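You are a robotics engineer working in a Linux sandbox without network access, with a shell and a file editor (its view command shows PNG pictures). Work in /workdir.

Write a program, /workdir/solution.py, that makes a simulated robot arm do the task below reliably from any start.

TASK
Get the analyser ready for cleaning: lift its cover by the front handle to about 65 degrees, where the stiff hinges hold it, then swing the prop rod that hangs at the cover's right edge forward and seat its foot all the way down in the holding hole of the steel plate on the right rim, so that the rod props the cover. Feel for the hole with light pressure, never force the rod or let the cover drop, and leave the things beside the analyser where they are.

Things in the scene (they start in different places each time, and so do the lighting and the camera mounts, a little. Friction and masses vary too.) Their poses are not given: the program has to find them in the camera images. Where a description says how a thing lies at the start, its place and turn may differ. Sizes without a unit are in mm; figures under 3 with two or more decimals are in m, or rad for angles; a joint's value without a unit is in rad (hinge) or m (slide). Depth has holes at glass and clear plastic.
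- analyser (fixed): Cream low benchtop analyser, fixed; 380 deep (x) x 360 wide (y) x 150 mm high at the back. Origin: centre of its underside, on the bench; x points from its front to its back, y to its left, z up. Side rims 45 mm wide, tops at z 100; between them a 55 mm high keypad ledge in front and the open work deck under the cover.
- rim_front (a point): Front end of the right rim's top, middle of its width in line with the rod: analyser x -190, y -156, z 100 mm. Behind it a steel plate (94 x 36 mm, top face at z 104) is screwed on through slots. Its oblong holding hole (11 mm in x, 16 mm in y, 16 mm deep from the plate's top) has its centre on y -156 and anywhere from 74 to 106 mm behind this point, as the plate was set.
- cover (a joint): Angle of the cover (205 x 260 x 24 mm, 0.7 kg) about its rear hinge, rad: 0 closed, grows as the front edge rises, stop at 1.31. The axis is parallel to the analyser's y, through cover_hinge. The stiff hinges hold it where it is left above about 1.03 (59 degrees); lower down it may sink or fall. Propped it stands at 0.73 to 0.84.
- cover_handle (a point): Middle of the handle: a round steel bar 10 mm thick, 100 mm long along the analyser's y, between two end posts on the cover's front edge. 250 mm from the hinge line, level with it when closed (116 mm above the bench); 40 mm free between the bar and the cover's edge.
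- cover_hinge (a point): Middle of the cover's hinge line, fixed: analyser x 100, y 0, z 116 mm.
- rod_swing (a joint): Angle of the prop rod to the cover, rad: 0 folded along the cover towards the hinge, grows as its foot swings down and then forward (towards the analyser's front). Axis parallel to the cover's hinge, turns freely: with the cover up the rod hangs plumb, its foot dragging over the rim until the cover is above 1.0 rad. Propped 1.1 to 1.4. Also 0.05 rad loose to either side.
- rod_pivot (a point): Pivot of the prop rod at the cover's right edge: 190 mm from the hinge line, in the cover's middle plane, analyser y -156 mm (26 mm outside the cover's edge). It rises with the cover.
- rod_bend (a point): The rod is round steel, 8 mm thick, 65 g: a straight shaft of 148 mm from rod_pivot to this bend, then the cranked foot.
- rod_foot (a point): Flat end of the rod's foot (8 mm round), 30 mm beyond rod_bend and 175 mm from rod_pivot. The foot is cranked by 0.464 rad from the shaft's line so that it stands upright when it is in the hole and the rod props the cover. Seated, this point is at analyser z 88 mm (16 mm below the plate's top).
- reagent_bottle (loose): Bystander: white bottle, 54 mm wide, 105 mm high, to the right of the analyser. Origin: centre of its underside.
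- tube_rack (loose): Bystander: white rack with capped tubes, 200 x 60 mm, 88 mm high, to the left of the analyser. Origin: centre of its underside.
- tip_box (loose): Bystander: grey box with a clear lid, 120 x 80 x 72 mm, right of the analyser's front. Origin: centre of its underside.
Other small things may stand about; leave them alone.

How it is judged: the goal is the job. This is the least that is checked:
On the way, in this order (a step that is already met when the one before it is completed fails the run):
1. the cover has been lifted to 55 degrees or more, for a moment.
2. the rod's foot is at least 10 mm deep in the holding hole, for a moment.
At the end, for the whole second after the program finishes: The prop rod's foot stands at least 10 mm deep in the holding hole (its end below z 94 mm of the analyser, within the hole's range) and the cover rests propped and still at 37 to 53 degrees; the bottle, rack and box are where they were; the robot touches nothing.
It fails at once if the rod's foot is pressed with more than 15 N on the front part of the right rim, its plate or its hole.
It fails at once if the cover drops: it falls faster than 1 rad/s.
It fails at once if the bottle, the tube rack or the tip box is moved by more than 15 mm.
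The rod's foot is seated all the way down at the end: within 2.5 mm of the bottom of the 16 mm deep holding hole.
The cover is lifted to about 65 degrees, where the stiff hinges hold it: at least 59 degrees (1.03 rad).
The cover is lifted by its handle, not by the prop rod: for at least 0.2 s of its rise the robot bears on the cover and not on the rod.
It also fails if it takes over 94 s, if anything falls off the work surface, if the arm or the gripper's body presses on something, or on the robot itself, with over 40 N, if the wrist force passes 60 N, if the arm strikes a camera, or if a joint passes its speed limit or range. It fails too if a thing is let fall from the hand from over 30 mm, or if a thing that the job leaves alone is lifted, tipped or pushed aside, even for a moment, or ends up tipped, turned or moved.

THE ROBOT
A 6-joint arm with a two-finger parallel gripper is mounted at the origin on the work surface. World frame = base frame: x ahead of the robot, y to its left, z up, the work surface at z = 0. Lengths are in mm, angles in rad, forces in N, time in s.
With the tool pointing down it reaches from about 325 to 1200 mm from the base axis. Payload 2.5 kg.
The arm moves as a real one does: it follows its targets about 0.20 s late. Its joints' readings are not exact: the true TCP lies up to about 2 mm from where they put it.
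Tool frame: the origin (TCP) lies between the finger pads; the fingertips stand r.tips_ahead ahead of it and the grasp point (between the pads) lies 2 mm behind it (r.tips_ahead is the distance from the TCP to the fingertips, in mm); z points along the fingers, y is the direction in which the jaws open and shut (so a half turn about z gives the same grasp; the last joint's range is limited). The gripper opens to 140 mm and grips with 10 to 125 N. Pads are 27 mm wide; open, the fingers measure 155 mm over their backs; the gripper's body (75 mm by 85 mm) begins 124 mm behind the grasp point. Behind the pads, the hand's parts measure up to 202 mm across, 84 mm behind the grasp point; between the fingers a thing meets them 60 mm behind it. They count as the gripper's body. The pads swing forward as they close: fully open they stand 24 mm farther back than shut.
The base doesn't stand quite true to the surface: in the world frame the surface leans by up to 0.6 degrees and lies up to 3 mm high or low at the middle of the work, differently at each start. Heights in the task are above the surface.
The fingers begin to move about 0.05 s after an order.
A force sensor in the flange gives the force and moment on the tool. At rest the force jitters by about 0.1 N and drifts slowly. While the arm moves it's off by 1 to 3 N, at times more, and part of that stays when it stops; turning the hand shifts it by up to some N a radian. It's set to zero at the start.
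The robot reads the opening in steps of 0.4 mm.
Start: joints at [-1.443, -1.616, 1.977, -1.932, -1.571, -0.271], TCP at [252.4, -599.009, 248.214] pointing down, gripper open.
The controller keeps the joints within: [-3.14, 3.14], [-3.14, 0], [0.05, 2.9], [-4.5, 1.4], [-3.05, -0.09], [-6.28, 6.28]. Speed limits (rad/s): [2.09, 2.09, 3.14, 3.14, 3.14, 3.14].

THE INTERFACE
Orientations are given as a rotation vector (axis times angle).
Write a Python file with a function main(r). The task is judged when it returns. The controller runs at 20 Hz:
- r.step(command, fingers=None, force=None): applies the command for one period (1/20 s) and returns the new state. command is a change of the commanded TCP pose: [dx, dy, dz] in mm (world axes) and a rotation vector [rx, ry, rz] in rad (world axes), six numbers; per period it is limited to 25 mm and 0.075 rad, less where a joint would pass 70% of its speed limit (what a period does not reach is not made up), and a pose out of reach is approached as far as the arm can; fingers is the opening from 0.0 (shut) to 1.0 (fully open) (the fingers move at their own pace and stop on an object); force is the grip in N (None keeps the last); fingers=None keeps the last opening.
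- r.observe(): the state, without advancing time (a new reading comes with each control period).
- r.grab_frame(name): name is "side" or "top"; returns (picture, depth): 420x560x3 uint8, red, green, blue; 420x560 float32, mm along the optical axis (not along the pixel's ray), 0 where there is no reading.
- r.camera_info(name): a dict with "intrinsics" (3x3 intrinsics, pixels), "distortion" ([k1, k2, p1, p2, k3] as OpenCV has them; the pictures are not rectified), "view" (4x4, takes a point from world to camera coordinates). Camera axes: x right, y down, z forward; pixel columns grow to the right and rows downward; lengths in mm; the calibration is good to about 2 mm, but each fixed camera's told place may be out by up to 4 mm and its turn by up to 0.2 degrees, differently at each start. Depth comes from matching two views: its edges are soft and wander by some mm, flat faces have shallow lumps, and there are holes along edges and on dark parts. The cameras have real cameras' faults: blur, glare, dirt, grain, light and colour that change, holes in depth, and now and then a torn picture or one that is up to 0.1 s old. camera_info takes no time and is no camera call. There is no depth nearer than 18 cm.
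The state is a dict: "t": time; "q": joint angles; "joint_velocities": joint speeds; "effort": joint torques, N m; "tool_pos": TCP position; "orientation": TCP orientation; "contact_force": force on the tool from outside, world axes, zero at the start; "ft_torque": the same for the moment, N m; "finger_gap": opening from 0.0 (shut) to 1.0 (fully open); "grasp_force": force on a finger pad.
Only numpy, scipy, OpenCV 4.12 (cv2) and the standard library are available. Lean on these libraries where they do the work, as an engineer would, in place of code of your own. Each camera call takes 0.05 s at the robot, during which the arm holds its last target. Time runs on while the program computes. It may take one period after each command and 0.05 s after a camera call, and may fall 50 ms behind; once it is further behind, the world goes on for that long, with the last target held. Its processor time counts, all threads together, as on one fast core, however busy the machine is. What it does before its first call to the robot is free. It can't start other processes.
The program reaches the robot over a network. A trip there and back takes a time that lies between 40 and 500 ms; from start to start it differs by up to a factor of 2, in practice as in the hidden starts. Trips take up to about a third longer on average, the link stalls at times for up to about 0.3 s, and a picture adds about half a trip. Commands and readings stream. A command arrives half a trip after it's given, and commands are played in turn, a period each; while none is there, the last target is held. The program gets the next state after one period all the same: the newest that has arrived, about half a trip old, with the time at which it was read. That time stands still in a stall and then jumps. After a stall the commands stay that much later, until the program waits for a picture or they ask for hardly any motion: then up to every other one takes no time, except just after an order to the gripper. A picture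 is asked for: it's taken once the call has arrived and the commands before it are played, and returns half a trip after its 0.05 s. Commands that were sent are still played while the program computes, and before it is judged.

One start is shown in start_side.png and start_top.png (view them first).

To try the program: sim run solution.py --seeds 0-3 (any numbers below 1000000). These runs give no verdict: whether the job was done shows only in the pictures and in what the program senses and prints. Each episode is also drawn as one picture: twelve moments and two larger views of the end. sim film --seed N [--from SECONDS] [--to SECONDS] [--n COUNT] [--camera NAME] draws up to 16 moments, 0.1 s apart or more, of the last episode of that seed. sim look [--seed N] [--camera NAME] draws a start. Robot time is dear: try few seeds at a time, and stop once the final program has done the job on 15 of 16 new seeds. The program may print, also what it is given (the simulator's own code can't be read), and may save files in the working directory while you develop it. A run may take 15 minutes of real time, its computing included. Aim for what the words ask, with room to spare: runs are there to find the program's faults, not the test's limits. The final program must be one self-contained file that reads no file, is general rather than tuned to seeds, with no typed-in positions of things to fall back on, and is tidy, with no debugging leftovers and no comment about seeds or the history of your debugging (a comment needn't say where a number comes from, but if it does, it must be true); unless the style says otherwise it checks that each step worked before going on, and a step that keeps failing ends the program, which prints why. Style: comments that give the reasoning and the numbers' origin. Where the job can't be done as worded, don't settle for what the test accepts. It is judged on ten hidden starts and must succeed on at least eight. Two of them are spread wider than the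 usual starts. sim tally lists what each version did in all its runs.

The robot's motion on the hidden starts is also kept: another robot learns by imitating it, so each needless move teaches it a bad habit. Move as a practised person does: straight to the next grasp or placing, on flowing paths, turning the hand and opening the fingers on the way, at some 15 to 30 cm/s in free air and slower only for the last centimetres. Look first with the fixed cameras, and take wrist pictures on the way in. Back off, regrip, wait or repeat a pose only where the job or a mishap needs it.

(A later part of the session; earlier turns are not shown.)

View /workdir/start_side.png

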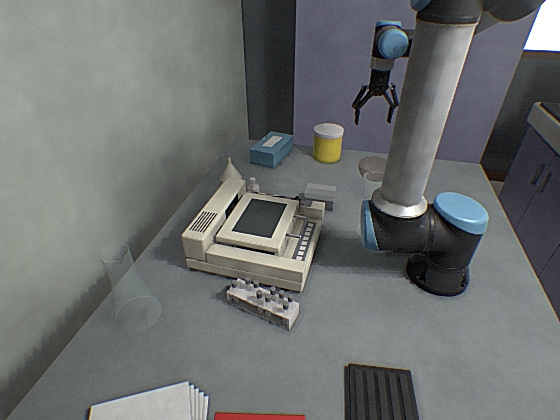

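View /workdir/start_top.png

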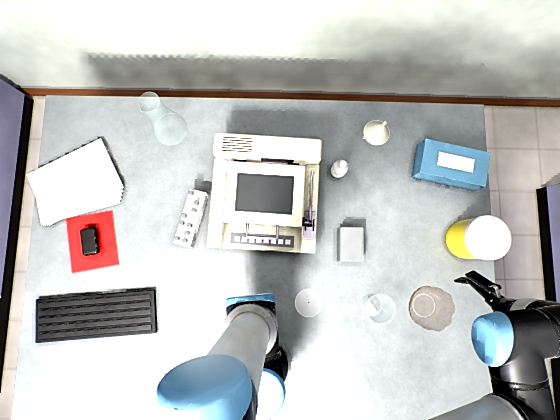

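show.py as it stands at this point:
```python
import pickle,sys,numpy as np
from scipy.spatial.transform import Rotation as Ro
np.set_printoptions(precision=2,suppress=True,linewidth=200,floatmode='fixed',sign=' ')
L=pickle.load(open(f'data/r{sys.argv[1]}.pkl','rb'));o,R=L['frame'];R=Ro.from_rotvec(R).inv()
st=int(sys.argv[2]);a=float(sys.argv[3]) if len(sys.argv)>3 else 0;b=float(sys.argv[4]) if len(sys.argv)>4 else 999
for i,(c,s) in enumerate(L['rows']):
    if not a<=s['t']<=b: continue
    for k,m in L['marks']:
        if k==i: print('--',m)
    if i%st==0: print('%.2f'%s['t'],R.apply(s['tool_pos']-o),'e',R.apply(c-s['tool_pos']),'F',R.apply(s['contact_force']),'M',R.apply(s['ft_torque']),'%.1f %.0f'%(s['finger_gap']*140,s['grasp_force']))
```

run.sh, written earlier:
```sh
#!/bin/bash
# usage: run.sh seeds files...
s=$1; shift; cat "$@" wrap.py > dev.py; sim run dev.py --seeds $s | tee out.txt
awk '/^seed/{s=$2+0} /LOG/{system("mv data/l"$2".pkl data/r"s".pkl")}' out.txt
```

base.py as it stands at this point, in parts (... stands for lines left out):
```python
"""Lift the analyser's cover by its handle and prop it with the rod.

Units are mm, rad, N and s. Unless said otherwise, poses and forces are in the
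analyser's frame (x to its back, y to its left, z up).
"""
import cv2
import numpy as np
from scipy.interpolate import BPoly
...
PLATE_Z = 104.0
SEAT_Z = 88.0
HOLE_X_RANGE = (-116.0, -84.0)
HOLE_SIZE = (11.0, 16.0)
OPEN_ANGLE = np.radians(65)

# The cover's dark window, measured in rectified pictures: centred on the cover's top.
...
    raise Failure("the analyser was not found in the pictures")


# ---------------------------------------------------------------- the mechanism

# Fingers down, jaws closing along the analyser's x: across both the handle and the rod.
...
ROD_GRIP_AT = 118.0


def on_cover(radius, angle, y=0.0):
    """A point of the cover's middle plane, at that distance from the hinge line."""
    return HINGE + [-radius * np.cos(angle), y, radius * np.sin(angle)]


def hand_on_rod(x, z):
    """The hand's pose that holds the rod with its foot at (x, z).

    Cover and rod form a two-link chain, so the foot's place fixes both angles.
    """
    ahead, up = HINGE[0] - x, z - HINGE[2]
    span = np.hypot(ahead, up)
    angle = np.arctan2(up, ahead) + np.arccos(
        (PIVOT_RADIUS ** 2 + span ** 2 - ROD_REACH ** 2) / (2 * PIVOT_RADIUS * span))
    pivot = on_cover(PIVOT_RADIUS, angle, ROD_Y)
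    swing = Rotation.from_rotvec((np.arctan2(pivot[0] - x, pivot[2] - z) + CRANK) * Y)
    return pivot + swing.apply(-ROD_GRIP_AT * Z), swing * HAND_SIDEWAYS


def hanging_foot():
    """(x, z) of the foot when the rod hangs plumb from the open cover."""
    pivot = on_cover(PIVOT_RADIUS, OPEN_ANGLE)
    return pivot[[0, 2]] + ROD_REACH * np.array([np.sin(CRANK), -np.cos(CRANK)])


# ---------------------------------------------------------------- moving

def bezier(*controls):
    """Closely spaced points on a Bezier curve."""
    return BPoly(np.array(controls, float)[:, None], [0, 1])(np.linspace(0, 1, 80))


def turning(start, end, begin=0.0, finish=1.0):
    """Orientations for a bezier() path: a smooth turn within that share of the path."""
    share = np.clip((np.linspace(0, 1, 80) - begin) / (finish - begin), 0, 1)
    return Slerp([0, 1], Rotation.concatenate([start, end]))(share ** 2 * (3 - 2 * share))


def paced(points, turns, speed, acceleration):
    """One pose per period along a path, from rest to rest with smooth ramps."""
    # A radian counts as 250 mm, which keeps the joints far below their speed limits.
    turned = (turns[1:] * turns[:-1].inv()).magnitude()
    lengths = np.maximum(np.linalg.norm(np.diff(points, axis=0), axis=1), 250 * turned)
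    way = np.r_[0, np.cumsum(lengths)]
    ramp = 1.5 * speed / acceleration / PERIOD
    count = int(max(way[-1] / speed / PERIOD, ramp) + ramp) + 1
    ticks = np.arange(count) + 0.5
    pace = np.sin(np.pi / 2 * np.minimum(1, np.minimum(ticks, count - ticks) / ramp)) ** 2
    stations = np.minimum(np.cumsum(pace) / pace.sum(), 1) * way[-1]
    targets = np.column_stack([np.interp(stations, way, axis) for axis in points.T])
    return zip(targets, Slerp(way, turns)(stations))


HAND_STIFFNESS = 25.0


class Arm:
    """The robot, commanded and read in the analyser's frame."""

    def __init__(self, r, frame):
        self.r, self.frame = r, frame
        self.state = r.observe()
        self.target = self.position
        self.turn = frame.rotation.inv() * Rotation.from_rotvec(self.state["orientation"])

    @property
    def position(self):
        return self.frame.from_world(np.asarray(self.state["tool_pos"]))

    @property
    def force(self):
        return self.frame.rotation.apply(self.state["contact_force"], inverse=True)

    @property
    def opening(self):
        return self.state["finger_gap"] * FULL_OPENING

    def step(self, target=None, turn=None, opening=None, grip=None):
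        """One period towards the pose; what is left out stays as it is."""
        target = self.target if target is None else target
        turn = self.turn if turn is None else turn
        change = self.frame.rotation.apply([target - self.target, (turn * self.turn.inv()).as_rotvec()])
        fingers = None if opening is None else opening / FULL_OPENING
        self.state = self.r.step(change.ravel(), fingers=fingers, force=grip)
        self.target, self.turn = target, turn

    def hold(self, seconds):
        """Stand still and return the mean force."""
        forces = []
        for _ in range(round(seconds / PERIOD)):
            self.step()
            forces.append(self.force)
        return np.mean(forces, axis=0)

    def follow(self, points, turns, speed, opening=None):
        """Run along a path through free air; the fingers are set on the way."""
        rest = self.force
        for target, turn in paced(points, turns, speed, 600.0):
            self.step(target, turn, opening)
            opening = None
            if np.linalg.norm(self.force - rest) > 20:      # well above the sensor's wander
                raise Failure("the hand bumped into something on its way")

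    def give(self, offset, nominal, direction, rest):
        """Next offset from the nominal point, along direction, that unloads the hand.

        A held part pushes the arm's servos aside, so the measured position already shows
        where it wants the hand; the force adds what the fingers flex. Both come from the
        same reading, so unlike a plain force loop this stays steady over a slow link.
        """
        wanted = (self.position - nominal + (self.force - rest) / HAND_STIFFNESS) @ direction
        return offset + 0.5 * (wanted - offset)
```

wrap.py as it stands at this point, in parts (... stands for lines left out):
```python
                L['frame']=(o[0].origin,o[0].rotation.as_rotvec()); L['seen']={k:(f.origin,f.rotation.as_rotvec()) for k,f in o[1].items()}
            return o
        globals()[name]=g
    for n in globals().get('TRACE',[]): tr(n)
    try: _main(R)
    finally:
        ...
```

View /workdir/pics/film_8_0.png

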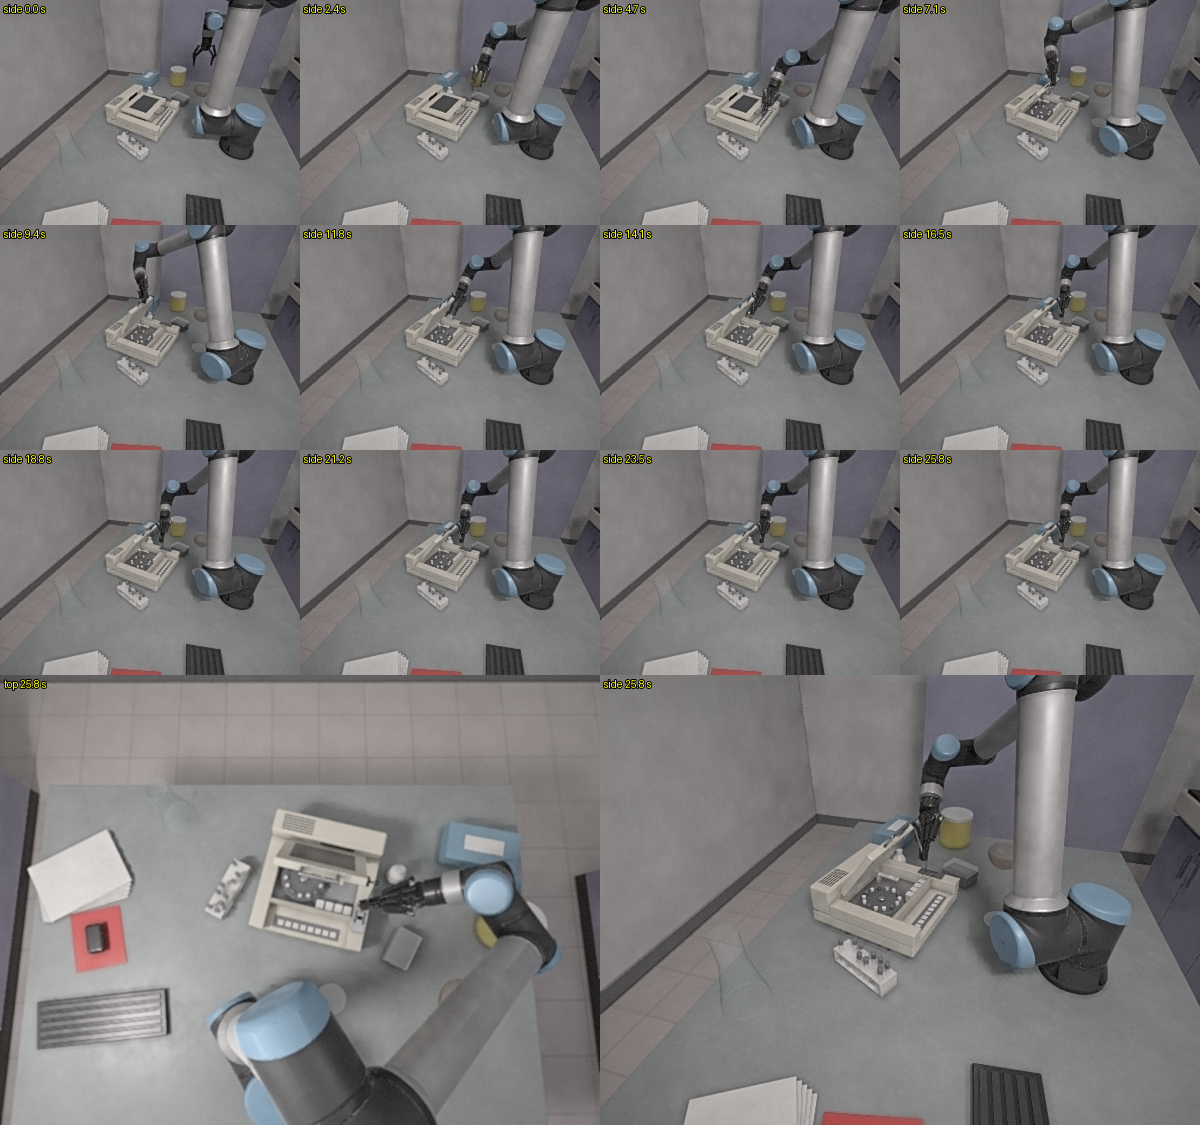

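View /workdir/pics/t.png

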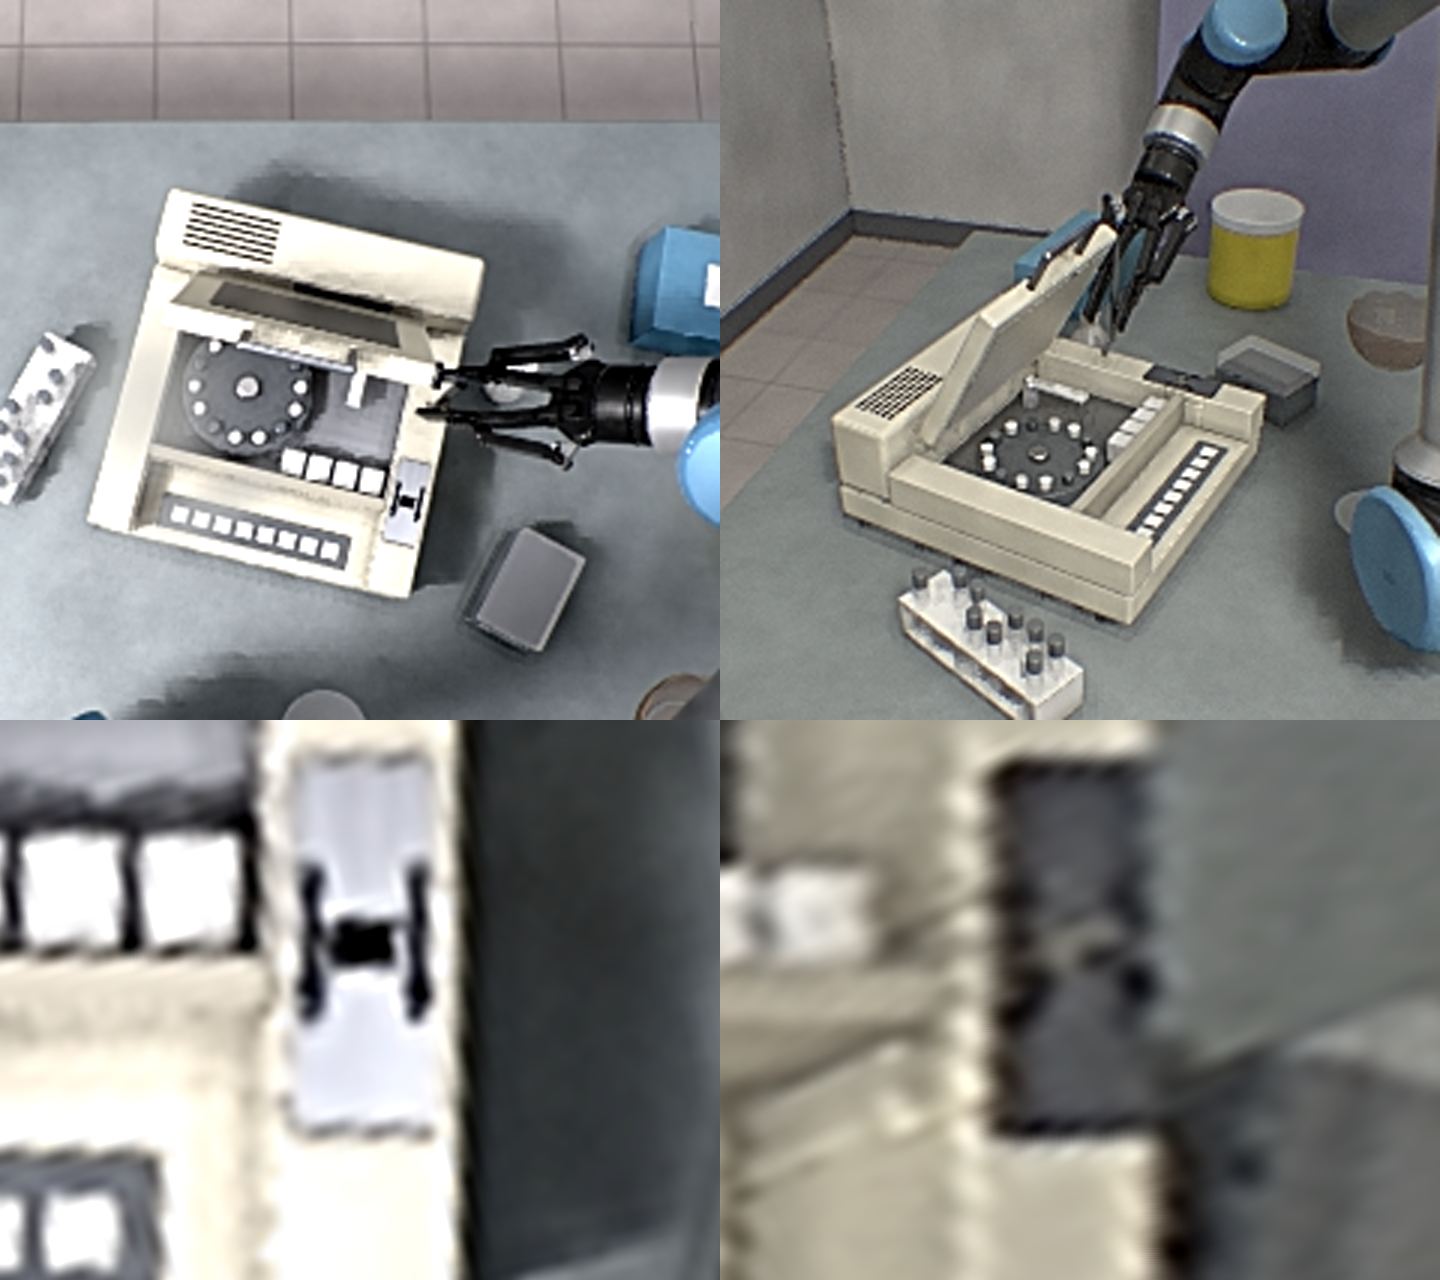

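```bash
cd /workdir; python3 - <<'E'
s=open('base.py').read()
s=s[:s.index("# ---------------------------------------------------------------- the mechanism")]
s=s.replace('''"""Lift the analyser's cover by its handle and prop it with the rod.
''','''"""Lift the analyser's cover by its handle and prop it with the rod.

The cameras place the analyser to a few mm. Lifting the cover with a yielding hand
then measures the hinge by touch. The rod's foot is set down just behind the hole seen
in the plate, slid forward with light pressure until it sinks in, and lowered to the bottom.
''')
s=s.replace("HOLE_SIZE = (11.0, 16.0)\n","HOLE_LENGTH = 11.0\nPLATE_LENGTH = 94.0\nHOLDING_ANGLE = 1.03\n")
s+='''def on_cover(radius, angle, y=0.0):
    """A point of the cover's middle plane, at that distance from the hinge line."""
    return HINGE + [-radius * np.cos(angle), y, radius * np.sin(angle)]


def see_cover_angle(picture, frame):
    """The cover's angle from the depth of its front edge; 0 if nothing is raised."""
    x, y, z = (frame.from_world(picture.cloud(2)) - HINGE).T
    radius, angle = np.hypot(x, z), np.arctan2(z, -x)
    # From just inside the edge (205 mm) out to the handle, leaving out the hand's side.
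    edge = (radius > 198) & (radius < 260) & (y > -70) & (y < 120) & (angle > 0.2) & (angle < 1.45)
    return np.median(angle[edge]) if edge.sum() >= 20 else 0.0


def see_hole(pictures, seen):
    """The hole's x, from the brightness along the right rim in both cameras.

    The plate is darker than the rim and has the hole in its middle. Glare can wash
    the plate out from above, but then the dark hole shows all the better.
    """
    pitch = 0.25
    x = np.arange(-175, -25, pitch)
    strip = x[:, None, None] * X + (ROD_Y + np.arange(-6, 7, 2))[:, None] * Y + PLATE_Z * Z
    centres = np.arange(HOLE_X_RANGE[0] - 1, HOLE_X_RANGE[1] + 1, pitch)
    score = np.zeros(len(centres))
    for name, lengths in (("top", (PLATE_LENGTH, HOLE_LENGTH)), ("side", (PLATE_LENGTH,))):
        profile = pictures[name].sample(seen[name].to_world(strip)).mean(axis=1)
        rise = gaussian_filter1d(profile, 2.0 / pitch, order=1)
        for length in lengths:
            score += np.interp(centres + length / 2, x, rise) - np.interp(centres - length / 2, x, rise)
    return centres[score.argmax()]


# ---------------------------------------------------------------- the mechanism

# The hand works pointing in from the right, leaning this far from upright: steep enough
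# to pass well over the bottle and the box, flat enough to clear the rod's pivot.
LEAN = np.radians(50)
# The rod is held low on its shaft, so that play in the grip hardly moves the foot.
ROD_GRIP_AT = 118.0
# The cranked foot puts the rod's centre of mass 1.1 mm off the shaft, 89 mm from the pivot.
HANGING_SLANT = 1.1 / 89


@@ON_COVER@@def leaning_hand(lean):
    """Jaws closing along x, across both the handle and the rod."""
    return Rotation.from_rotvec(lean * X) * Rotation.from_matrix(np.c_[-Y, -X, -Z])


def lean_for_handle(frame):
    """LEAN, or less where that would fold the wrist in too close to the robot's base."""
    wrist_behind_tcp, least_reach = 343.0, 325.0
    for lean in LEAN - np.radians([0, 10, 20]):
        wrist = on_cover(HANDLE_RADIUS, 0) - wrist_behind_tcp * leaning_hand(lean).apply(Z)
        if np.hypot(*frame.to_world(wrist)[:2]) > least_reach:
            break
    return lean


def hand_on_rod(foot):
    """The hand's pose that holds the rod with its foot at that point.

    Cover and rod form a two-link chain, so the foot's place fixes both their angles.
    """
    ahead, up = HINGE[0] - foot[0], foot[2] - HINGE[2]
    span = np.hypot(ahead, up)
    angle = np.arctan2(up, ahead) + np.arccos(
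        (PIVOT_RADIUS ** 2 + span ** 2 - ROD_REACH ** 2) / (2 * PIVOT_RADIUS * span))
    pivot = on_cover(PIVOT_RADIUS, angle, ROD_Y)
    forward = np.arctan2(pivot[0] - foot[0], pivot[2] - foot[2]) + CRANK
    sideways = (foot[1] - ROD_Y) / ROD_REACH
    swing = Rotation.from_rotvec(forward * Y) * Rotation.from_rotvec(sideways * X)
    return pivot + swing.apply(-ROD_GRIP_AT * Z), swing * leaning_hand(LEAN)


def held_foot(position, turn):
    """Where the foot is when the hand holds the rod in that pose."""
    from_grip = [ROD_REACH * np.sin(CRANK), 0.0, ROD_GRIP_AT - ROD_REACH * np.cos(CRANK)]
    return position + (turn * leaning_hand(LEAN).inv()).apply(from_grip)


def hanging_foot(frame, cover_angle):
    """Where the foot is when the rod hangs plumb, which the leaning bench is not."""
    down = frame.rotation.apply(-Z, inverse=True)
    towards_foot = Rotation.from_rotvec((HANGING_SLANT - CRANK) * Y).apply(down)
    return on_cover(PIVOT_RADIUS, cover_angle, ROD_Y) + ROD_REACH * towards_foot


def from_hinge(point):
    """Unit vector from the hinge line to the point."""
    spoke = (point - HINGE) * (X + Z)
    return spoke / np.linalg.norm(spoke)


# ---------------------------------------------------------------- moving

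PATH = np.linspace(0, 1, 80)            # where a path is sampled
FREE_SPEED = 280.0
HAND_STIFFNESS = 30.0                   # N/mm, measured by pressing the held rod on the plate


def bezier(*controls):
    return BPoly(np.array(controls, float)[:, None], [0, 1])(PATH)


def turning(start, end, begin=0.0, finish=1.0):
    """Orientations along a path: a smooth turn within that share of it."""
    share = np.clip((PATH - begin) / (finish - begin), 0, 1)
    return Slerp([0, 1], Rotation.concatenate([start, end]))(share ** 2 * (3 - 2 * share))


def paced(points, turns, speed, acceleration):
    """One pose per period along a path, from rest to rest with smooth ramps."""
    # A radian counts as 220 mm, which keeps the joints well below their speed limits.
    turned = (turns[1:] * turns[:-1].inv()).magnitude()
    lengths = np.maximum(np.linalg.norm(np.diff(points, axis=0), axis=1), 220 * turned)
    way = np.r_[0, np.cumsum(lengths)]
    ramp = 1.5 * speed / acceleration / PERIOD
    count = int(max(way[-1] / speed / PERIOD, ramp) + ramp) + 1
    ticks = np.arange(count) + 0.5
    pace = np.sin(np.pi / 2 * np.minimum(1, np.minimum(ticks, count - ticks) / ramp)) ** 2
    stations = np.minimum(np.cumsum(pace) / pace.sum(), 1) * way[-1]
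    targets = np.column_stack([np.interp(stations, way, axis) for axis in points.T])
    return zip(targets, Slerp(way, turns)(stations))


class Arm:
    """The robot, commanded (target, turn) and read in the analyser's frame."""

    def __init__(self, r, frame):
        self.r, self.frame = r, frame
        self.state, self.fresh = r.observe(), True
        self.target, self.turn = self.position, self.orientation

    @property
    def position(self):
        return self.frame.from_world(np.asarray(self.state["tool_pos"]))

    @property
    def orientation(self):
        return self.frame.rotation.inv() * Rotation.from_rotvec(self.state["orientation"])

    @property
    def force(self):
        return self.frame.rotation.apply(self.state["contact_force"], inverse=True)

    @property
    def opening(self):
        return self.state["finger_gap"] * FULL_OPENING

    def shift_frame(self, error):
        """Move the analyser's frame by what touch has shown, leaving the hand in place."""
        self.frame = Frame(self.frame.to_world(error), self.frame.rotation)
        self.target = self.target - error

    def step(self, target=None, turn=None, opening=None, grip=None):
        """One period towards the pose; what is left out stays as it is."""
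        target = self.target if target is None else target
        turn = self.turn if turn is None else turn
        change = self.frame.rotation.apply([target - self.target, (turn * self.turn.inv()).as_rotvec()])
        fingers = None if opening is None else opening / FULL_OPENING
        state = self.r.step(change.ravel(), fingers=fingers, force=grip)
        self.fresh = state["t"] > self.state["t"]       # the clock stands still in a stall
        self.state, self.target, self.turn = state, target, turn

    def wait_for(self, condition, seconds=2.0):
        """Hold the target until the condition is met; False if it never is."""
        for _ in range(round(seconds / PERIOD)):
            if condition():
                return True
            self.step()
        return False

    def arrive(self, within):
        """Let the lagging arm catch up with its target."""
        if not self.wait_for(lambda: np.linalg.norm(self.target - self.position) < within):
            raise Failure("the arm does not reach its target")

    def release(self, opening):
        self.step(opening=opening)
        if not self.wait_for(lambda: self.opening > 16):        # clear of handle or rod
            raise Failure("the fingers do not open")

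    def follow(self, points, turns, speed, acceleration=600.0, opening=None):
        """Run along a path through free air; the fingers are set on the way."""
        rest = self.force
        for target, turn in paced(points, turns, speed, acceleration):
            self.step(target, turn, opening)
            opening = None
            if np.linalg.norm(self.force - rest) > 25:          # well above the sensor's wander
                raise Failure("the hand bumped into something on its way")

    def give(self, offset, nominal, direction, rest):
        """Next offset from the nominal point, along direction, that unloads the hand.

        A held part pushes the arm's servos aside, so the measured position already shows
        where it wants the hand; the force adds what the fingers flex. Both come from the
        same reading, so unlike a plain force loop this stays steady over a slow link.
        """
        wanted = (self.position - nominal + (self.force - rest) / HAND_STIFFNESS) @ direction
        return offset + 0.7 * (wanted - offset)


# ---------------------------------------------------------------- the cover

# 12 mm to spare on either side of the bar, and 20 mm between the inner finger and the cover.
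HANDLE_OPENING = 34.0


def grasp_handle(arm):
    """Take the bar; returns the nominal grasp point and the unloaded force reading."""
    hand = leaning_hand(lean_for_handle(arm.frame))
    grasp = on_cover(HANDLE_RADIUS, 0) + 8 * hand.apply(Z)      # the bar well inside the pads
    # Come down more steeply than the fingers point, to pass over the handle's right post.
    above = grasp + [0, -90, 150]
    path = bezier(arm.target, (arm.target + above) / 2 + 20 * Z, above, grasp + [0, -40, 80], grasp)
    arm.follow(path, turning(arm.turn, hand, finish=0.7), FREE_SPEED, opening=HANDLE_OPENING)
    arm.arrive(1.5)

    # Close gently (20 mm/s, least force), letting the bar centre the hand.
    rest, offset, centred = arm.force, 0.0, 0
    for tick in range(80):
        offset = arm.give(offset, grasp, X, rest)
        on_bar = abs(arm.opening - HANDLE_THICKNESS) < 2.5
        # Lifting takes about 6 N, which a grip of 25 N holds with a wide margin.
        arm.step(grasp + offset * X, opening=max(20.0 - tick, 0.0), grip=25 if centred else 10)
        if centred or (on_bar and abs((arm.force - rest)[0]) < 6):
            centred += arm.fresh
        if centred > 6 and on_bar:
            return grasp, rest
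    raise Failure(f"no hold on the handle: the fingers stand at {arm.opening:.0f} mm")


def lift_cover(arm, grasp, rest):
    """Swing the cover up, and correct the frame by the arc that the handle really took.

    The hand turns with the cover: otherwise the bar rolls between the pads and wedges.
    """
    error_x = (arm.target - grasp)[0]
    offset = -error_x
    swing = Rotation.from_rotvec(OPEN_ANGLE * PATH[:, None] * Y)
    poses = list(paced(HINGE + swing.apply(grasp - HINGE), swing * arm.turn, 150.0, 300.0))
    for target, turn in poses + poses[-1:] * 8:                 # yield until the arm has caught up
        outward = from_hinge(arm.position)
        offset = arm.give(offset, HINGE + HANDLE_RADIUS * outward, outward, rest)
        arm.step(target + offset * from_hinge(target), turn)
        if np.linalg.norm(arm.force - rest) > 45:
            raise Failure("the cover resists being lifted")
    arm.arrive(1.5)
    if arm.opening < HANDLE_THICKNESS / 2:
        raise Failure("the handle slipped out of the fingers")
    # A hinge that is out by (x, z) lengthens the arc's radius by z sin(angle) - x cos(angle).
    error_z = (offset + error_x * np.cos(OPEN_ANGLE)) / np.sin(OPEN_ANGLE)
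    arm.shift_frame(np.array([error_x, 0.0, error_z]))
    arm.release(HANDLE_OPENING)


# ---------------------------------------------------------------- the rod

ROD_OPENING = 44.0                      # room for a rod that still swings
HOVER = 3.5                             # over the plate; covers the joints' 2 mm and more
SLACK = (HOLE_LENGTH - ROD_THICKNESS) / 2
TOUCH = 2.0                             # N; moving slowly, the reading wanders by under 1 N


class Foot:
    """The held rod's foot, moved by feel."""

    def __init__(self, arm):
        self.arm = arm
        self.target = held_foot(arm.target, arm.turn)
        readings = []
        while len(readings) < 3:
            arm.step()
            if arm.fresh:
                readings.append([arm.force[2], self.position[2] - self.target[2]])
        self.rest, self.sag = np.mean(readings, axis=0)

    @property
    def position(self):
        return held_foot(self.arm.position, self.arm.orientation)

    @property
    def load(self):
        return self.arm.force[2] - self.rest

    def move(self, path, speed):
        follow_with_foot(self.arm, path, speed, 100.0)
        self.target = path[-1]

    def press(self, xy):
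        """One period of sinking, or of resting lightly on what is below.

        The target leads the measured height by 0.6 mm at most, and by less under load.
        The arm's lag turns that into 2 mm/s in free air, its stiffness (measured: 12 N/mm)
        into about 4 N on contact, and a late or stalled reading cannot drive it further.
        """
        self.target = np.r_[xy, self.position[2] - self.sag - 0.6 + np.clip(self.load / 10, 0, 1)]
        self.arm.step(*hand_on_rod(self.target))


def follow_with_foot(arm, path, speed, acceleration):
    points, turns = zip(*map(hand_on_rod, path))
    arm.follow(np.array(points), Rotation.concatenate(turns), speed, acceleration)


def reach_rod(arm):
    """Leave the handle and go round the cover's corner to the hanging rod."""
    grasp, hand = hand_on_rod(hanging_foot(arm.frame, OPEN_ANGLE))
    back = -hand.apply(Z)
    # Out of the handle's loop square to the cover first: under 1 N pushes the cover down.
    clear = arm.target + 75 * Rotation.from_rotvec(OPEN_ANGLE * Y).apply(Z)
    path = bezier(arm.target, clear - 15 * Y, clear - 130 * Y,
                  grasp + 190 * back, grasp + 90 * back, grasp)
    arm.follow(path, turning(arm.turn, hand, 0.15, 0.85), FREE_SPEED, opening=ROD_OPENING)


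def look_at_open_analyser(r, seen):
    """Check that the cover stays up, while the arm settles; returns its angle and the hole's x."""
    for _ in range(3):
        pictures = {name: Picture(r, name) for name in seen}
        angle = see_cover_angle(pictures["top"], seen["top"])
        if angle > HOLDING_ANGLE:
            return angle, see_hole(pictures, seen)
    raise Failure(f"the cover did not stay up: it is at {np.degrees(angle):.0f} degrees")


def grasp_rod(arm, seen_angle):
    """Close on the shaft; after a miss, try where the cover's seen angle puts the rod."""
    for retry in (False, True):
        if retry:
            arm.release(ROD_OPENING)
            grasp, hand = hand_on_rod(hanging_foot(arm.frame, seen_angle))
            arm.follow(bezier(arm.target, grasp), turning(arm.turn, hand), 50.0)
        arm.arrive(1.0)
        for opening in (24, 20, 17, 14, 12, 10, 8, 6, 0):       # gather the rod without a knock
            arm.step(opening=opening, grip=20)
        arm.wait_for(lambda: arm.state["grasp_force"] > 10 and arm.opening < ROD_THICKNESS + 1)
        if abs(arm.opening - ROD_THICKNESS) < 2:
            return
    raise Failure(f"no hold on the rod: the fingers stand at {arm.opening:.0f} mm")


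def swing_rod(arm, hole_x):
    """Swing the foot over the plate; the cover comes down with it, carried by the rod.

    It stops 4 mm short of the hole, so that the way to slide is known.
    """
    start = held_foot(arm.target, arm.turn)
    end = np.array([hole_x + 4, ROD_Y, PLATE_Z + HOVER])
    follow_with_foot(arm, bezier(start, start + [-40, 0, -3], end + [12, 0, 9], end), 110.0, 300.0)
    arm.arrive(0.8)
    if arm.opening < ROD_THICKNESS / 2:
        raise Failure("the rod slipped out of the fingers")


def feel_for_hole(foot, hole_x):
    """Slide over the plate until the foot sinks in; returns the middle of the hole's mouth."""
    # Across the seen hole and back, then in a lane to either side, then the whole range.
    route = [(hole_x + dx, ROD_Y + dy)
             for dx, dy in ((-6, 0), (8, 0), (6, 5), (-6, 5), (-6, -5), (6, -5))]
    route += [(HOLE_X_RANGE[1] + 3, ROD_Y), (HOLE_X_RANGE[0] - 3, ROD_Y)]
    stride = 3.0 * PERIOD               # at 3 mm/s the arm's lag overruns by less than the slack
    xy, heading = foot.target[:2], np.zeros(2)
    # Until the plate is felt, it is taken to be as far below its place as the hover is above.
    mouth, felt = np.r_[xy, PLATE_Z - HOVER], False
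    while route and foot.arm.state["t"] < 80:                   # leaves time to seat it in 94 s
        if foot.load > TOUCH and foot.arm.fresh:
            mouth, felt = foot.position + np.r_[SLACK * heading, 0], True
            ahead = route[0] - xy
            if np.linalg.norm(ahead) < stride:
                route.pop(0)
            else:
                heading = ahead / np.linalg.norm(ahead)
                xy = xy + stride * heading
        elif foot.position[2] < mouth[2] - 1.5:                 # its slanting end dips only 0.6 mm
            return mouth if felt else np.r_[xy, PLATE_Z + HOVER]
        foot.press(xy)
    raise Failure("the holding hole was not found")


def seat_foot(foot, mouth):
    """Lower the foot down the middle of the hole, the last 2 mm by feel."""
    bottom = mouth - (PLATE_Z - SEAT_Z) * Z
    centred = np.r_[mouth[:2], foot.target[2] - 1]
    foot.move(bezier(foot.target, centred, bottom + 2 * Z), 15.0)
    foot.arm.wait_for(lambda: foot.position[2] < bottom[2] + 3 or foot.load > 2 * TOUCH)
    heights = []
    for _ in range(160):
        foot.press(mouth[:2])
        if foot.arm.fresh:
            heights.append(foot.position[2])
        stopped = len(heights) > 5 and heights[-6] - heights[-1] < 0.1
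        if stopped and foot.load > TOUCH and heights[-1] < bottom[2] + 1:
            return
    raise Failure(f"the foot sticks {foot.position[2] - bottom[2]:.1f} mm above the hole's bottom")


def leave_rod(arm):
    arm.release(ROD_OPENING)
    away = arm.target - 80 * arm.turn.apply(Z)
    arm.follow(bezier(arm.target, away), turning(arm.turn, arm.turn), 180.0)


def check_propped(r, seen):
    for _ in range(3):
        degrees = np.degrees(see_cover_angle(Picture(r, "top"), seen["top"]))
        if 37 < degrees < 53:
            return degrees
    raise Failure(f"the cover is not propped: it is at {degrees:.0f} degrees")


def main(r):
    try:
        frame, seen = locate_analyser(r)
        arm = Arm(r, frame)
        lift_cover(arm, *grasp_handle(arm))
        reach_rod(arm)
        angle, hole_x = look_at_open_analyser(r, seen)
        grasp_rod(arm, angle)
        swing_rod(arm, hole_x)
        foot = Foot(arm)
        seat_foot(foot, feel_for_hole(foot, hole_x))
        leave_rod(arm)
        print(f"Done: the rod is seated and props the cover at about {check_propped(r, seen):.0f} degrees.")
    except Failure as failure:
        # The hand keeps whatever it holds, so that the cover cannot drop.
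        print(f"Stopped: {failure}.")
'''
a=s.index("def on_cover");b=s.index("def see_cover_angle");oc=s[a:b];s=s[:a]+s[b:];s=s.replace("@@ON_COVER@@",oc)
open('solution.py','w').write(s)
w=open('wrap.py').read()
w=w.replace("            return o\n","""            if name=='lift_cover': print('e',(a[0].frame.rotation.inv().apply(a[0].frame.origin-L['frame'][0])).round(1),'pose',L['frame'][0][:2].round(),np.degrees(L['frame'][1]).round(1))
            if name=='look_at_open_analyser': print('angle %.1f hole %.1f'%(np.degrees(o[0]),o[1]))
            if name=='grasp_rod': print('gap %.1f'%a[0].opening)
            if name in('feel_for_hole','seat_foot'):
                ft=a[0];pk=max(ft.arm.frame.rotation.apply(s['contact_force'],inverse=True)[2] for c,s in L['rows'][L['marks'][-1][0]:])-ft.rest
                print(name,(o-[a[1],-156,104] if o is not None else ft.position-a[1]).round(2),'peak %.1f dur %.1f'%(pk,r.observe()['t']-t))
            return o
""").replace("globals().get('TRACE',[])","'locate_analyser grasp_handle lift_cover reach_rod look_at_open_analyser grasp_rod swing_rod feel_for_hole seat_foot leave_rod'.split()")
open('wrap.py','w').write(w)
E
./run.sh 0-1 solution.py; python3 show.py 0 3 3
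```

```text
seed 0: ran (22.27 s, 0.1 s of it while the program computed)
  peaks (forces smoothed over 0.04 s; joint_speed as a share of its limit): {'wrist_N': 20.64, 'joint_speed': 0.3}
  printed:
    e [ 1.5 -0.   4.3] pose [ 599. -121.] [  0.4   0.1 -13.9]
    angle 66.6 hole -86.5
    gap 6.8
    feel_for_hole [-1.02 -0.04 -0.19] peak 5.9 dur 4.1
    seat_foot [  0.04  -0.03 -15.79] peak 7.0 dur 2.5
    Done: the rod is seated and props the cover at about 49 degrees.
    LOG 61306
seed 1: ran (24.1 s, 0.07 s of it while the program computed)
  peaks (forces smoothed over 0.04 s; joint_speed as a share of its limit): {'wrist_N': 21.18, 'joint_speed': 0.31}
  printed:
    e [3.2 0.  1.5] pose [595. 126.] [ 0.2  0.6 12.8]
    angle 65.6 hole -109.2
    gap 7.6
    feel_for_hole [-1.41  0.    1.08] peak 5.6 dur 4.0
    seat_foot [ 3.000e-02 -1.000e-02 -1.619e+01] peak 6.7 dur 2.9
    Done: the rod is seated and props the cover at about 45 degrees.
    LOG 40808
seed 0 drawn, picture: /workdir/pics/film_10_0.png
seed 1 drawn, picture: /workdir/pics/film_10_1.png
2 run
3.08 [-149.97   -9.54  136.49] e [ -0.08  14.99 -24.33] F [ 4.06 -0.77  3.98] M [-1.81 -0.13 -0.12] 33.8 0
3.23 [-150.08    0.67  120.43] e [ 0.04  5.46 -9.61] F [ 4.17 -2.40  3.42] M [-1.82 -0.13 -0.11] 33.8 0
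3.38 [-150.13    4.76  113.39] e [ 0.08  1.36 -2.56] F [ 3.50 -2.51  3.70] M [-1.81 -0.14 -0.11] 33.8 0
3.53 [-150.07    5.83  111.42] e [-0.05  0.30 -0.60] F [ 2.94 -1.83  4.13] M [-1.78 -0.12 -0.09] 33.8 0
3.68 [-150.07    6.04  110.97] e [-0.04  0.09 -0.14] F [ 2.96 -2.19  4.10] M [-1.80 -0.11 -0.09] 19.4 0
3.83 [-150.09    6.11  110.87] e [-0.03  0.01 -0.05] F [ 2.79 -2.46  4.01] M [-1.79 -0.12 -0.10] 16.2 0
3.98 [-150.09    6.09  110.84] e [-0.03  0.04 -0.02] F [ 4.49 -2.30  4.05] M [-1.80 -0.46 -0.47] 13.0 1
4.13 [-149.22    5.94  111.07] e [-0.14  0.18 -0.25] F [21.10  4.07 -0.60] M [-1.57 -3.76 -4.23] 10.4 8
4.28 [-148.80    5.97  111.19] e [ 0.43  0.15 -0.36] F [ 18.22   3.59   1.26] M [-1.19 -3.22 -3.56] 9.7 10
4.43 [-148.57    6.02  110.99] e [ 0.14  0.10 -0.16] F [ 7.40 -1.08  2.38] M [-1.90 -0.99 -0.91] 9.7 10
4.58 [-148.49    6.00  110.91] e [-0.05  0.13 -0.08] F [ 1.53 -4.43  7.36] M [-1.36  0.33  0.65] 9.0 33
4.73 [-148.49    5.99  110.90] e [-0.09  0.14 -0.08] F [ 1.43 -4.72  7.63] M [-1.34  0.37  0.71] 9.0 33
-- lift_cover
4.88 [-148.49    5.95  110.92] e [-0.14  0.18  0.63] F [ 2.05 -4.58  6.88] M [-1.52  0.20  0.51] 9.0 33
5.03 [-148.58    6.00  111.05] e [-0.04  0.12  5.18] F [ 5.52 -3.73 -1.71] M [-3.42 -0.53 -0.35] 9.0 32
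5.18 [-148.65    6.03  113.19] e [  0.23   0.10  14.18] F [ 4.79 -5.74 -1.76] M [-3.64 -0.49 -0.23] 9.0 33
5.33 [-148.72    6.06  119.94] e [  1.69   0.07  24.95] F [ 3.25 -4.99 -2.99] M [-3.83 -0.18  0.22] 9.0 33
5.48 [-148.31    6.07  132.68] e [  4.51   0.06  33.54] F [-0.53 -6.41 -2.26] M [-3.86  0.56  1.27] 9.0 33
5.63 [-146.64    6.09  150.70] e [  7.99   0.04  37.22] F [-6.63 -5.67 -0.99] M [-3.62  1.48  2.62] 9.0 33
5.78 [-143.08    6.07  171.47] e [ 11.53   0.05  37.62] F [-8.10 -6.71  1.25] M [-3.10  2.06  3.51] 9.0 33
5.93 [-137.59    6.13  192.85] e [14.93 -0.00 36.76] F [-9.13 -4.35  2.58] M [-2.54  2.26  3.90] 9.0 33
6.08 [-130.58    6.15  212.75] e [18.65 -0.03 36.53] F [-10.93  -3.15   3.05] M [-1.95  2.31  4.00] 9.0 33
6.23 [-120.75    6.16  234.36] e [21.27 -0.03 33.59] F [-11.16  -3.95   4.32] M [-1.32  2.21  3.90] 9.0 32
6.37 [-110.92    6.20  251.80] e [25.52 -0.07 33.65] F [-9.92 -2.59  4.95] M [-0.81  2.07  3.68] 9.0 32
6.53 [-96.65   6.18 272.47] e [26.92 -0.06 29.14] F [-9.69 -2.15  6.00] M [-0.29  1.89  3.30] 9.0 32
6.68 [-82.08   6.21 289.76] e [29.38 -0.08 26.59] F [-6.91  0.33  7.16] M [ 0.16  1.79  2.96] 9.0 32
6.83 [-66.03   6.20 305.74] e [30.26 -0.08 22.89] F [-6.37  0.47  7.14] M [ 0.44  1.56  2.48] 9.0 32
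6.98 [-49.04   6.20 319.80] e [26.68 -0.07 17.25] F [-5.87  1.55  7.51] M [ 0.66  1.37  2.07] 9.0 32
7.13 [-33.41   6.23 330.77] e [18.88 -0.10 10.74] F [-4.45  2.03  7.43] M [ 0.52  0.94  1.50] 9.0 32
7.28 [-22.30   6.26 337.64] e [10.36 -0.14  5.47] F [-2.27  0.92  5.01] M [ 0.28  0.60  1.25] 9.0 32
7.43 [-15.28   6.29 341.61] e [ 3.46 -0.17  1.73] F [-0.83  0.64  2.48] M [-0.40 -0.11  0.88] 9.0 32
7.58 [-12.93   6.28 342.85] e [ 1.10 -0.15  0.51] F [ 0.61  1.50 -0.32] M [-1.05 -0.78  0.53] 9.0 32
7.73 [-12.25   6.28 343.26] e [ 0.42 -0.16  0.08] F [ 1.31  1.76 -1.97] M [-1.44 -1.16  0.33] 9.0 32
7.87 [-12.10   6.30 343.34] e [ 0.28 -0.17 -0.00] F [ 1.54  1.58 -2.21] M [-1.51 -1.26  0.32] 9.0 32
-- reach_rod
8.03 [-11.80   6.13 343.35] e [ 0.02 -0.02 -0.00] F [ 5.31 -1.98 -1.54] M [-1.91 -1.50 -0.10] 33.5 0
8.18 [-11.78   6.11 343.36] e [ 3.04 -0.80  1.41] F [ 5.31 -1.82 -1.52] M [-1.90 -1.51 -0.10] 43.9 0
8.33 [-10.68   5.84 343.91] e [13.67 -5.61  6.26] F [ 4.84 -2.84 -0.81] M [-1.91 -1.49 -0.02] 43.9 0
8.47 [ -4.97   3.73 346.58] e [ 26.06 -22.16  11.00] F [ 4.23 -2.14 -1.34] M [-1.92 -1.52 -0.06] 43.9 0
8.63 [  9.14  -6.50 352.84] e [ 25.11 -47.03   6.52] F [ 4.89 -2.27 -2.11] M [-1.86 -1.48 -0.14] 43.9 0
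8.78 [ 23.75 -28.66 357.31] e [ 15.70 -65.21  -3.83] F [ 7.41 -0.94 -1.23] M [-1.87 -1.52 -0.25] 43.9 0
8.93 [ 34.77 -65.30 356.14] e [  4.92 -67.96 -14.51] F [ 3.63 -2.61 -0.53] M [-1.89 -1.47 -0.18] 43.9 0
9.08 [  38.86 -103.96  348.66] e [ -1.63 -63.13 -22.95] F [ 4.50 -3.45  1.05] M [-1.86 -1.34 -0.16] 43.9 0
9.23 [  38.76 -141.00  336.07] e [ -5.27 -52.60 -29.53] F [ 5.34 -2.36  0.34] M [-1.86 -1.17 -0.12] 43.9 0
9.38 [  36.29 -172.61  319.62] e [ -7.29 -39.50 -36.95] F [ 5.26 -3.14  2.51] M [-1.85 -0.95 -0.12] 43.9 0
9.53 [  32.57 -197.07  299.15] e [ -8.67 -19.20 -51.20] F [ 5.63 -2.76  3.04] M [-1.80 -0.70 -0.12] 43.9 0
9.68 [  28.60 -211.29  277.59] e [ -7.59  13.72 -64.19] F [ 5.56 -3.30  4.85] M [-1.74 -0.46 -0.13] 43.9 0
9.83 [  24.83 -212.05  248.00] e [ -4.58  36.39 -57.05] F [ 3.17 -3.01  4.46] M [-1.87 -0.20 -0.01] 43.9 0
9.98 [  21.97 -197.11  217.26] e [ -1.88  35.23 -38.40] F [ 2.01 -2.26  2.65] M [-1.90 -0.14 -0.07] 43.9 0
10.12 [  20.76 -179.20  195.78] e [ -0.71  22.11 -21.00] F [ 4.08 -0.75  2.79] M [-1.78 -0.16 -0.11] 43.9 0
-- look_at_open_analyser
-- grasp_rod
10.61 [  20.05 -157.13  174.86] e [-0.00  0.36 -0.35] F [ 3.62 -2.33  4.12] M [-1.77 -0.14 -0.11] 43.9 0
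10.76 [  20.06 -156.84  174.59] e [-0.01  0.07 -0.08] F [ 3.55 -2.45  4.48] M [-1.78 -0.16 -0.11] 36.0 0
10.91 [  20.09 -156.82  174.56] e [-0.04  0.05 -0.05] F [ 4.58 -2.24  4.66] M [-1.77 -0.23 -0.21] 14.0 0
11.06 [  20.07 -156.77  174.54] e [-0.03  0.00 -0.04] F [ 1.66 -2.59  4.54] M [-1.77  0.22  0.34] 8.3 1
-- swing_rod
11.21 [  20.01 -156.77  174.56] e [-0.10  0.01 -0.04] F [ 1.93 -2.43  5.55] M [-1.45  0.01  0.30] 6.8 20
11.35 [  19.96 -156.77  174.54] e [-2.14  0.01 -0.03] F [ 1.74 -2.47  5.49] M [-1.46  0.03  0.30] 6.8 20
11.51 [  19.05 -156.79  174.55] e [-7.04  0.04  0.04] F [ 2.06 -2.42  4.96] M [-1.42  0.01  0.31] 6.8 20
11.66 [  15.70 -156.75  174.62] e [-12.99   0.06   0.18] F [ 3.02 -2.83  7.34] M [-1.07 -0.09  0.17] 6.8 20
11.80 [   9.45 -156.74  174.79] e [-17.73   0.14   0.22] F [ 3.79 -2.06  7.20] M [-0.92 -0.20  0.07] 6.8 20
11.96 [  -0.47 -156.64  174.91] e [-20.02   0.17   0.14] F [ 4.74 -2.37  6.23] M [-0.94 -0.28  0.07] 6.8 20
12.11 [ -11.63 -156.54  175.00] e [-22.43   0.21  -0.32] F [ 4.27 -2.31  6.93] M [-0.96 -0.37  0.08] 6.8 20
12.26 [ -24.17 -156.41  174.88] e [-24.87   0.26  -1.48] F [ 3.11 -1.28  5.65] M [-1.10 -0.43  0.11] 6.8 20
12.41 [ -38.19 -156.27  174.14] e [-22.64   0.23  -3.22] F [ 3.30 -2.05  4.13] M [-1.22 -0.54  0.09] 6.8 20
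12.56 [ -51.74 -156.11  172.47] e [-14.32   0.10  -3.89] F [ 3.57 -1.57  4.14] M [-1.35 -0.61  0.17] 6.8 20
12.71 [ -61.12 -156.04  170.18] e [-5.69  0.04 -2.11] F [ 4.22 -2.87  3.65] M [-1.54 -0.71  0.15] 6.8 20
12.86 [ -65.29 -156.02  168.70] e [-1.52  0.02 -0.63] F [ 4.41 -2.80  2.97] M [-1.62 -0.75  0.12] 6.8 20
13.01 [ -66.45 -156.04  168.25] e [-0.35  0.03 -0.17] F [ 5.17 -3.17  3.21] M [-1.67 -0.77  0.09] 6.8 20
-- feel_for_hole
13.16 [ -66.72 -156.02  168.16] e [-0.27  0.02 -0.67] F [ 5.00 -2.98  3.13] M [-1.70 -0.78  0.07] 6.8 20
13.31 [ -66.81 -156.04  168.02] e [-0.19  0.04 -0.58] F [ 4.89 -3.11  2.99] M [-1.68 -0.78  0.07] 6.8 20
13.46 [ -66.96 -156.02  167.66] e [-0.16  0.01 -0.57] F [ 4.00 -2.83  3.13] M [-1.69 -0.78  0.10] 6.8 20
13.61 [ -67.05 -156.03  167.37] e [-0.16  0.03 -0.55] F [ 4.25 -2.76  3.19] M [-1.68 -0.77  0.08] 6.8 20
13.76 [ -67.14 -156.03  167.08] e [-0.18  0.02 -0.59] F [ 4.51 -2.97  2.83] M [-1.69 -0.78  0.06] 6.8 20
13.91 [ -67.25 -156.01  166.77] e [-0.15  0.01 -0.55] F [ 4.19 -2.74  3.35] M [-1.70 -0.76  0.08] 6.8 20
14.06 [ -67.35 -156.04  166.47] e [-0.15  0.04 -0.56] F [ 3.89 -2.35  3.16] M [-1.68 -0.76  0.08] 6.8 20
14.21 [ -67.45 -156.00  166.18] e [-0.14 -0.00 -0.55] F [ 4.08 -2.60  3.32] M [-1.68 -0.74  0.09] 6.8 20
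14.35 [ -67.51 -156.04  165.90] e [-0.18  0.04 -0.57] F [ 4.03 -2.71  3.14] M [-1.69 -0.75  0.09] 6.8 20
14.50 [ -67.61 -156.03  165.60] e [-0.18  0.03 -0.60] F [ 4.07 -2.64  3.24] M [-1.70 -0.76  0.09] 6.8 20
14.66 [ -67.73 -156.03  165.28] e [-0.16  0.03 -0.58] F [ 3.97 -3.03  2.72] M [-1.72 -0.76  0.09] 6.8 20
14.81 [ -67.81 -156.04  164.99] e [-0.16  0.04 -0.56] F [ 4.39 -2.66  2.98] M [-1.72 -0.74  0.10] 6.8 20
14.96 [ -67.82 -156.06  164.81] e [-0.26  0.05 -0.40] F [ 4.61 -2.89  7.07] M [-0.65 -0.36  0.00] 6.8 20
15.11 [ -67.85 -156.05  164.78] e [-0.52  0.05 -0.18] F [ 5.33 -2.79  8.92] M [-0.09 -0.27 -0.18] 6.8 20
15.26 [ -68.03 -156.03  164.81] e [-0.70  0.03 -0.25] F [ 5.07 -2.83  7.77] M [-0.41 -0.44 -0.17] 6.8 20
15.40 [ -68.33 -156.03  164.81] e [-0.76  0.03 -0.35] F [ 5.06 -2.92  7.04] M [-0.59 -0.49 -0.14] 6.8 20
15.56 [ -68.70 -156.05  164.76] e [-0.74  0.04 -0.33] F [ 5.28 -3.39  7.38] M [-0.50 -0.47 -0.21] 6.8 20
15.71 [ -69.05 -156.03  164.72] e [-0.75  0.03 -0.35] F [ 6.22 -2.40  7.83] M [-0.42 -0.49 -0.27] 6.8 20
15.85 [ -69.35 -156.06  164.72] e [-0.78  0.06 -0.35] F [ 5.63 -2.52  7.55] M [-0.43 -0.49 -0.26] 6.8 20
16.01 [ -69.71 -156.05  164.67] e [-0.77  0.05 -0.33] F [ 5.32 -2.06  7.39] M [-0.48 -0.50 -0.23] 6.8 20
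16.16 [ -70.07 -156.04  164.63] e [-0.78  0.04 -0.37] F [ 5.20 -2.05  6.70] M [-0.59 -0.52 -0.19] 6.8 20
16.31 [ -70.45 -156.06  164.55] e [-0.77  0.06 -0.39] F [ 4.90 -2.70  6.16] M [-0.83 -0.58 -0.14] 6.8 20
16.40 [ -70.74 -156.09  164.42] e [-0.85  0.09 -0.70] F [ 3.15 -2.80  3.29] M [-1.58 -0.61  0.23] 6.8 20
16.61 [ -71.32 -156.04  164.09] e [-0.33  0.03 -0.60] F [ 4.53 -2.25  2.38] M [-1.71 -0.76  0.08] 6.8 20
16.76 [ -71.53 -156.04  163.77] e [-0.20  0.04 -0.54] F [ 4.01 -2.10  2.30] M [-1.73 -0.78  0.09] 6.8 20
16.90 [ -71.68 -156.02  163.45] e [-0.15  0.01 -0.56] F [ 4.75 -2.32  2.48] M [-1.74 -0.77  0.08] 6.8 20
17.05 [ -71.78 -156.02  163.16] e [-0.15  0.02 -0.59] F [ 4.65 -2.76  2.70] M [-1.74 -0.77  0.08] 6.8 20
-- seat_foot
17.21 [ -71.88 -156.04  162.81] e [-0.13  0.03 -0.46] F [ 4.53 -2.52  2.44] M [-1.73 -0.77  0.09] 6.8 20
17.35 [ -71.95 -156.01  162.56] e [-0.58 -0.00 -1.37] F [ 4.58 -2.88  2.37] M [-1.77 -0.78  0.08] 6.8 20
17.51 [ -72.21 -156.04  161.99] e [-1.05  0.02 -2.85] F [ 4.58 -3.82  2.13] M [-1.76 -0.76  0.10] 6.8 20
17.66 [ -72.78 -156.04  160.48] e [-1.13  0.02 -3.35] F [ 3.52 -3.09  1.98] M [-1.77 -0.74  0.11] 6.8 20
17.80 [ -73.42 -156.02  158.71] e [-1.11 -0.00 -3.59] F [ 3.75 -2.19  2.99] M [-1.75 -0.72  0.11] 6.8 20
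17.96 [ -74.06 -156.06  156.65] e [-1.07  0.03 -3.55] F [ 4.15 -2.37  3.16] M [-1.79 -0.73  0.10] 6.8 20
18.11 [ -74.69 -156.06  154.63] e [-0.92  0.03 -3.23] F [ 4.36 -2.46  2.96] M [-1.79 -0.72  0.09] 6.8 20
18.25 [ -75.25 -156.06  152.78] e [-0.42  0.04 -1.57] F [ 3.51 -3.42  2.37] M [-1.84 -0.69  0.12] 6.8 20
18.38 [ -75.56 -156.05  151.77] e [-0.10  0.03 -0.51] F [ 4.18 -3.19  2.78] M [-1.88 -0.71  0.11] 6.8 20
18.56 [ -75.68 -156.06  151.31] e [-0.13  0.03 -0.62] F [ 4.17 -3.40  3.09] M [-1.85 -0.70  0.11] 6.8 20
18.71 [ -75.74 -156.05  151.06] e [-0.11  0.03 -0.49] F [ 4.18 -3.02  3.02] M [-1.84 -0.69  0.12] 6.8 20
18.86 [ -75.82 -156.06  150.75] e [-0.15  0.03 -0.61] F [ 4.18 -2.89  2.76] M [-1.86 -0.70  0.11] 6.8 20
19.01 [ -75.92 -156.07  150.40] e [-0.14  0.04 -0.59] F [ 4.34 -3.39  2.35] M [-1.87 -0.69  0.11] 6.8 20
19.16 [ -76.00 -156.08  150.08] e [-0.15  0.05 -0.59] F [ 4.46 -3.11  2.73] M [-1.85 -0.71  0.10] 6.8 20
19.31 [ -76.12 -156.05  149.73] e [-0.13  0.02 -0.59] F [ 4.27 -2.97  2.80] M [-1.76 -0.67  0.10] 6.8 20
19.45 [ -76.13 -156.05  149.60] e [-0.09  0.03 -0.37] F [ 4.30 -3.10  7.71] M [-0.53 -0.23  0.07] 6.8 20
19.61 [ -76.12 -156.06  149.55] e [-0.03  0.03 -0.04] F [ 4.69 -2.57  9.45] M [-0.01 -0.06  0.04] 6.8 20
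-- leave_rod
19.76 [ -76.14 -155.98  149.60] e [-0.02 -0.04 -0.14] F [ 4.43 -1.59  7.01] M [-0.44 -0.27  0.03] 6.8 20
19.91 [ -76.12 -156.05  149.45] e [-0.03 -0.03  0.04] F [ 5.14 -2.39  2.54] M [-1.83 -0.74 -0.12] 37.4 0
20.06 [ -76.13 -156.07  149.51] e [ 1.15 -3.52  2.70] F [ 5.28 -2.25  2.62] M [-1.83 -0.75 -0.13] 43.9 0
20.21 [ -75.77 -157.32  150.50] e [  4.83 -14.49  11.13] F [ 4.45 -1.84  2.23] M [-1.84 -0.73 -0.12] 43.9 0
20.36 [ -73.53 -164.01  155.67] e [  8.53 -25.72  19.78] F [ 4.02 -2.59  1.29] M [-1.87 -0.73 -0.12] 43.9 0
20.51 [ -68.94 -177.66  166.15] e [  9.51 -28.90  22.28] F [ 4.39 -2.21  1.74] M [-1.83 -0.74 -0.11] 43.9 0
20.66 [ -63.30 -194.39  178.95] e [  6.92 -21.36  16.57] F [ 5.56 -2.51  1.90] M [-1.82 -0.74 -0.13] 43.9 0
20.81 [ -58.77 -208.09  189.47] e [ 2.89 -9.21  7.25] F [ 3.87 -3.46  3.03] M [-1.83 -0.72 -0.10] 43.9 0
```

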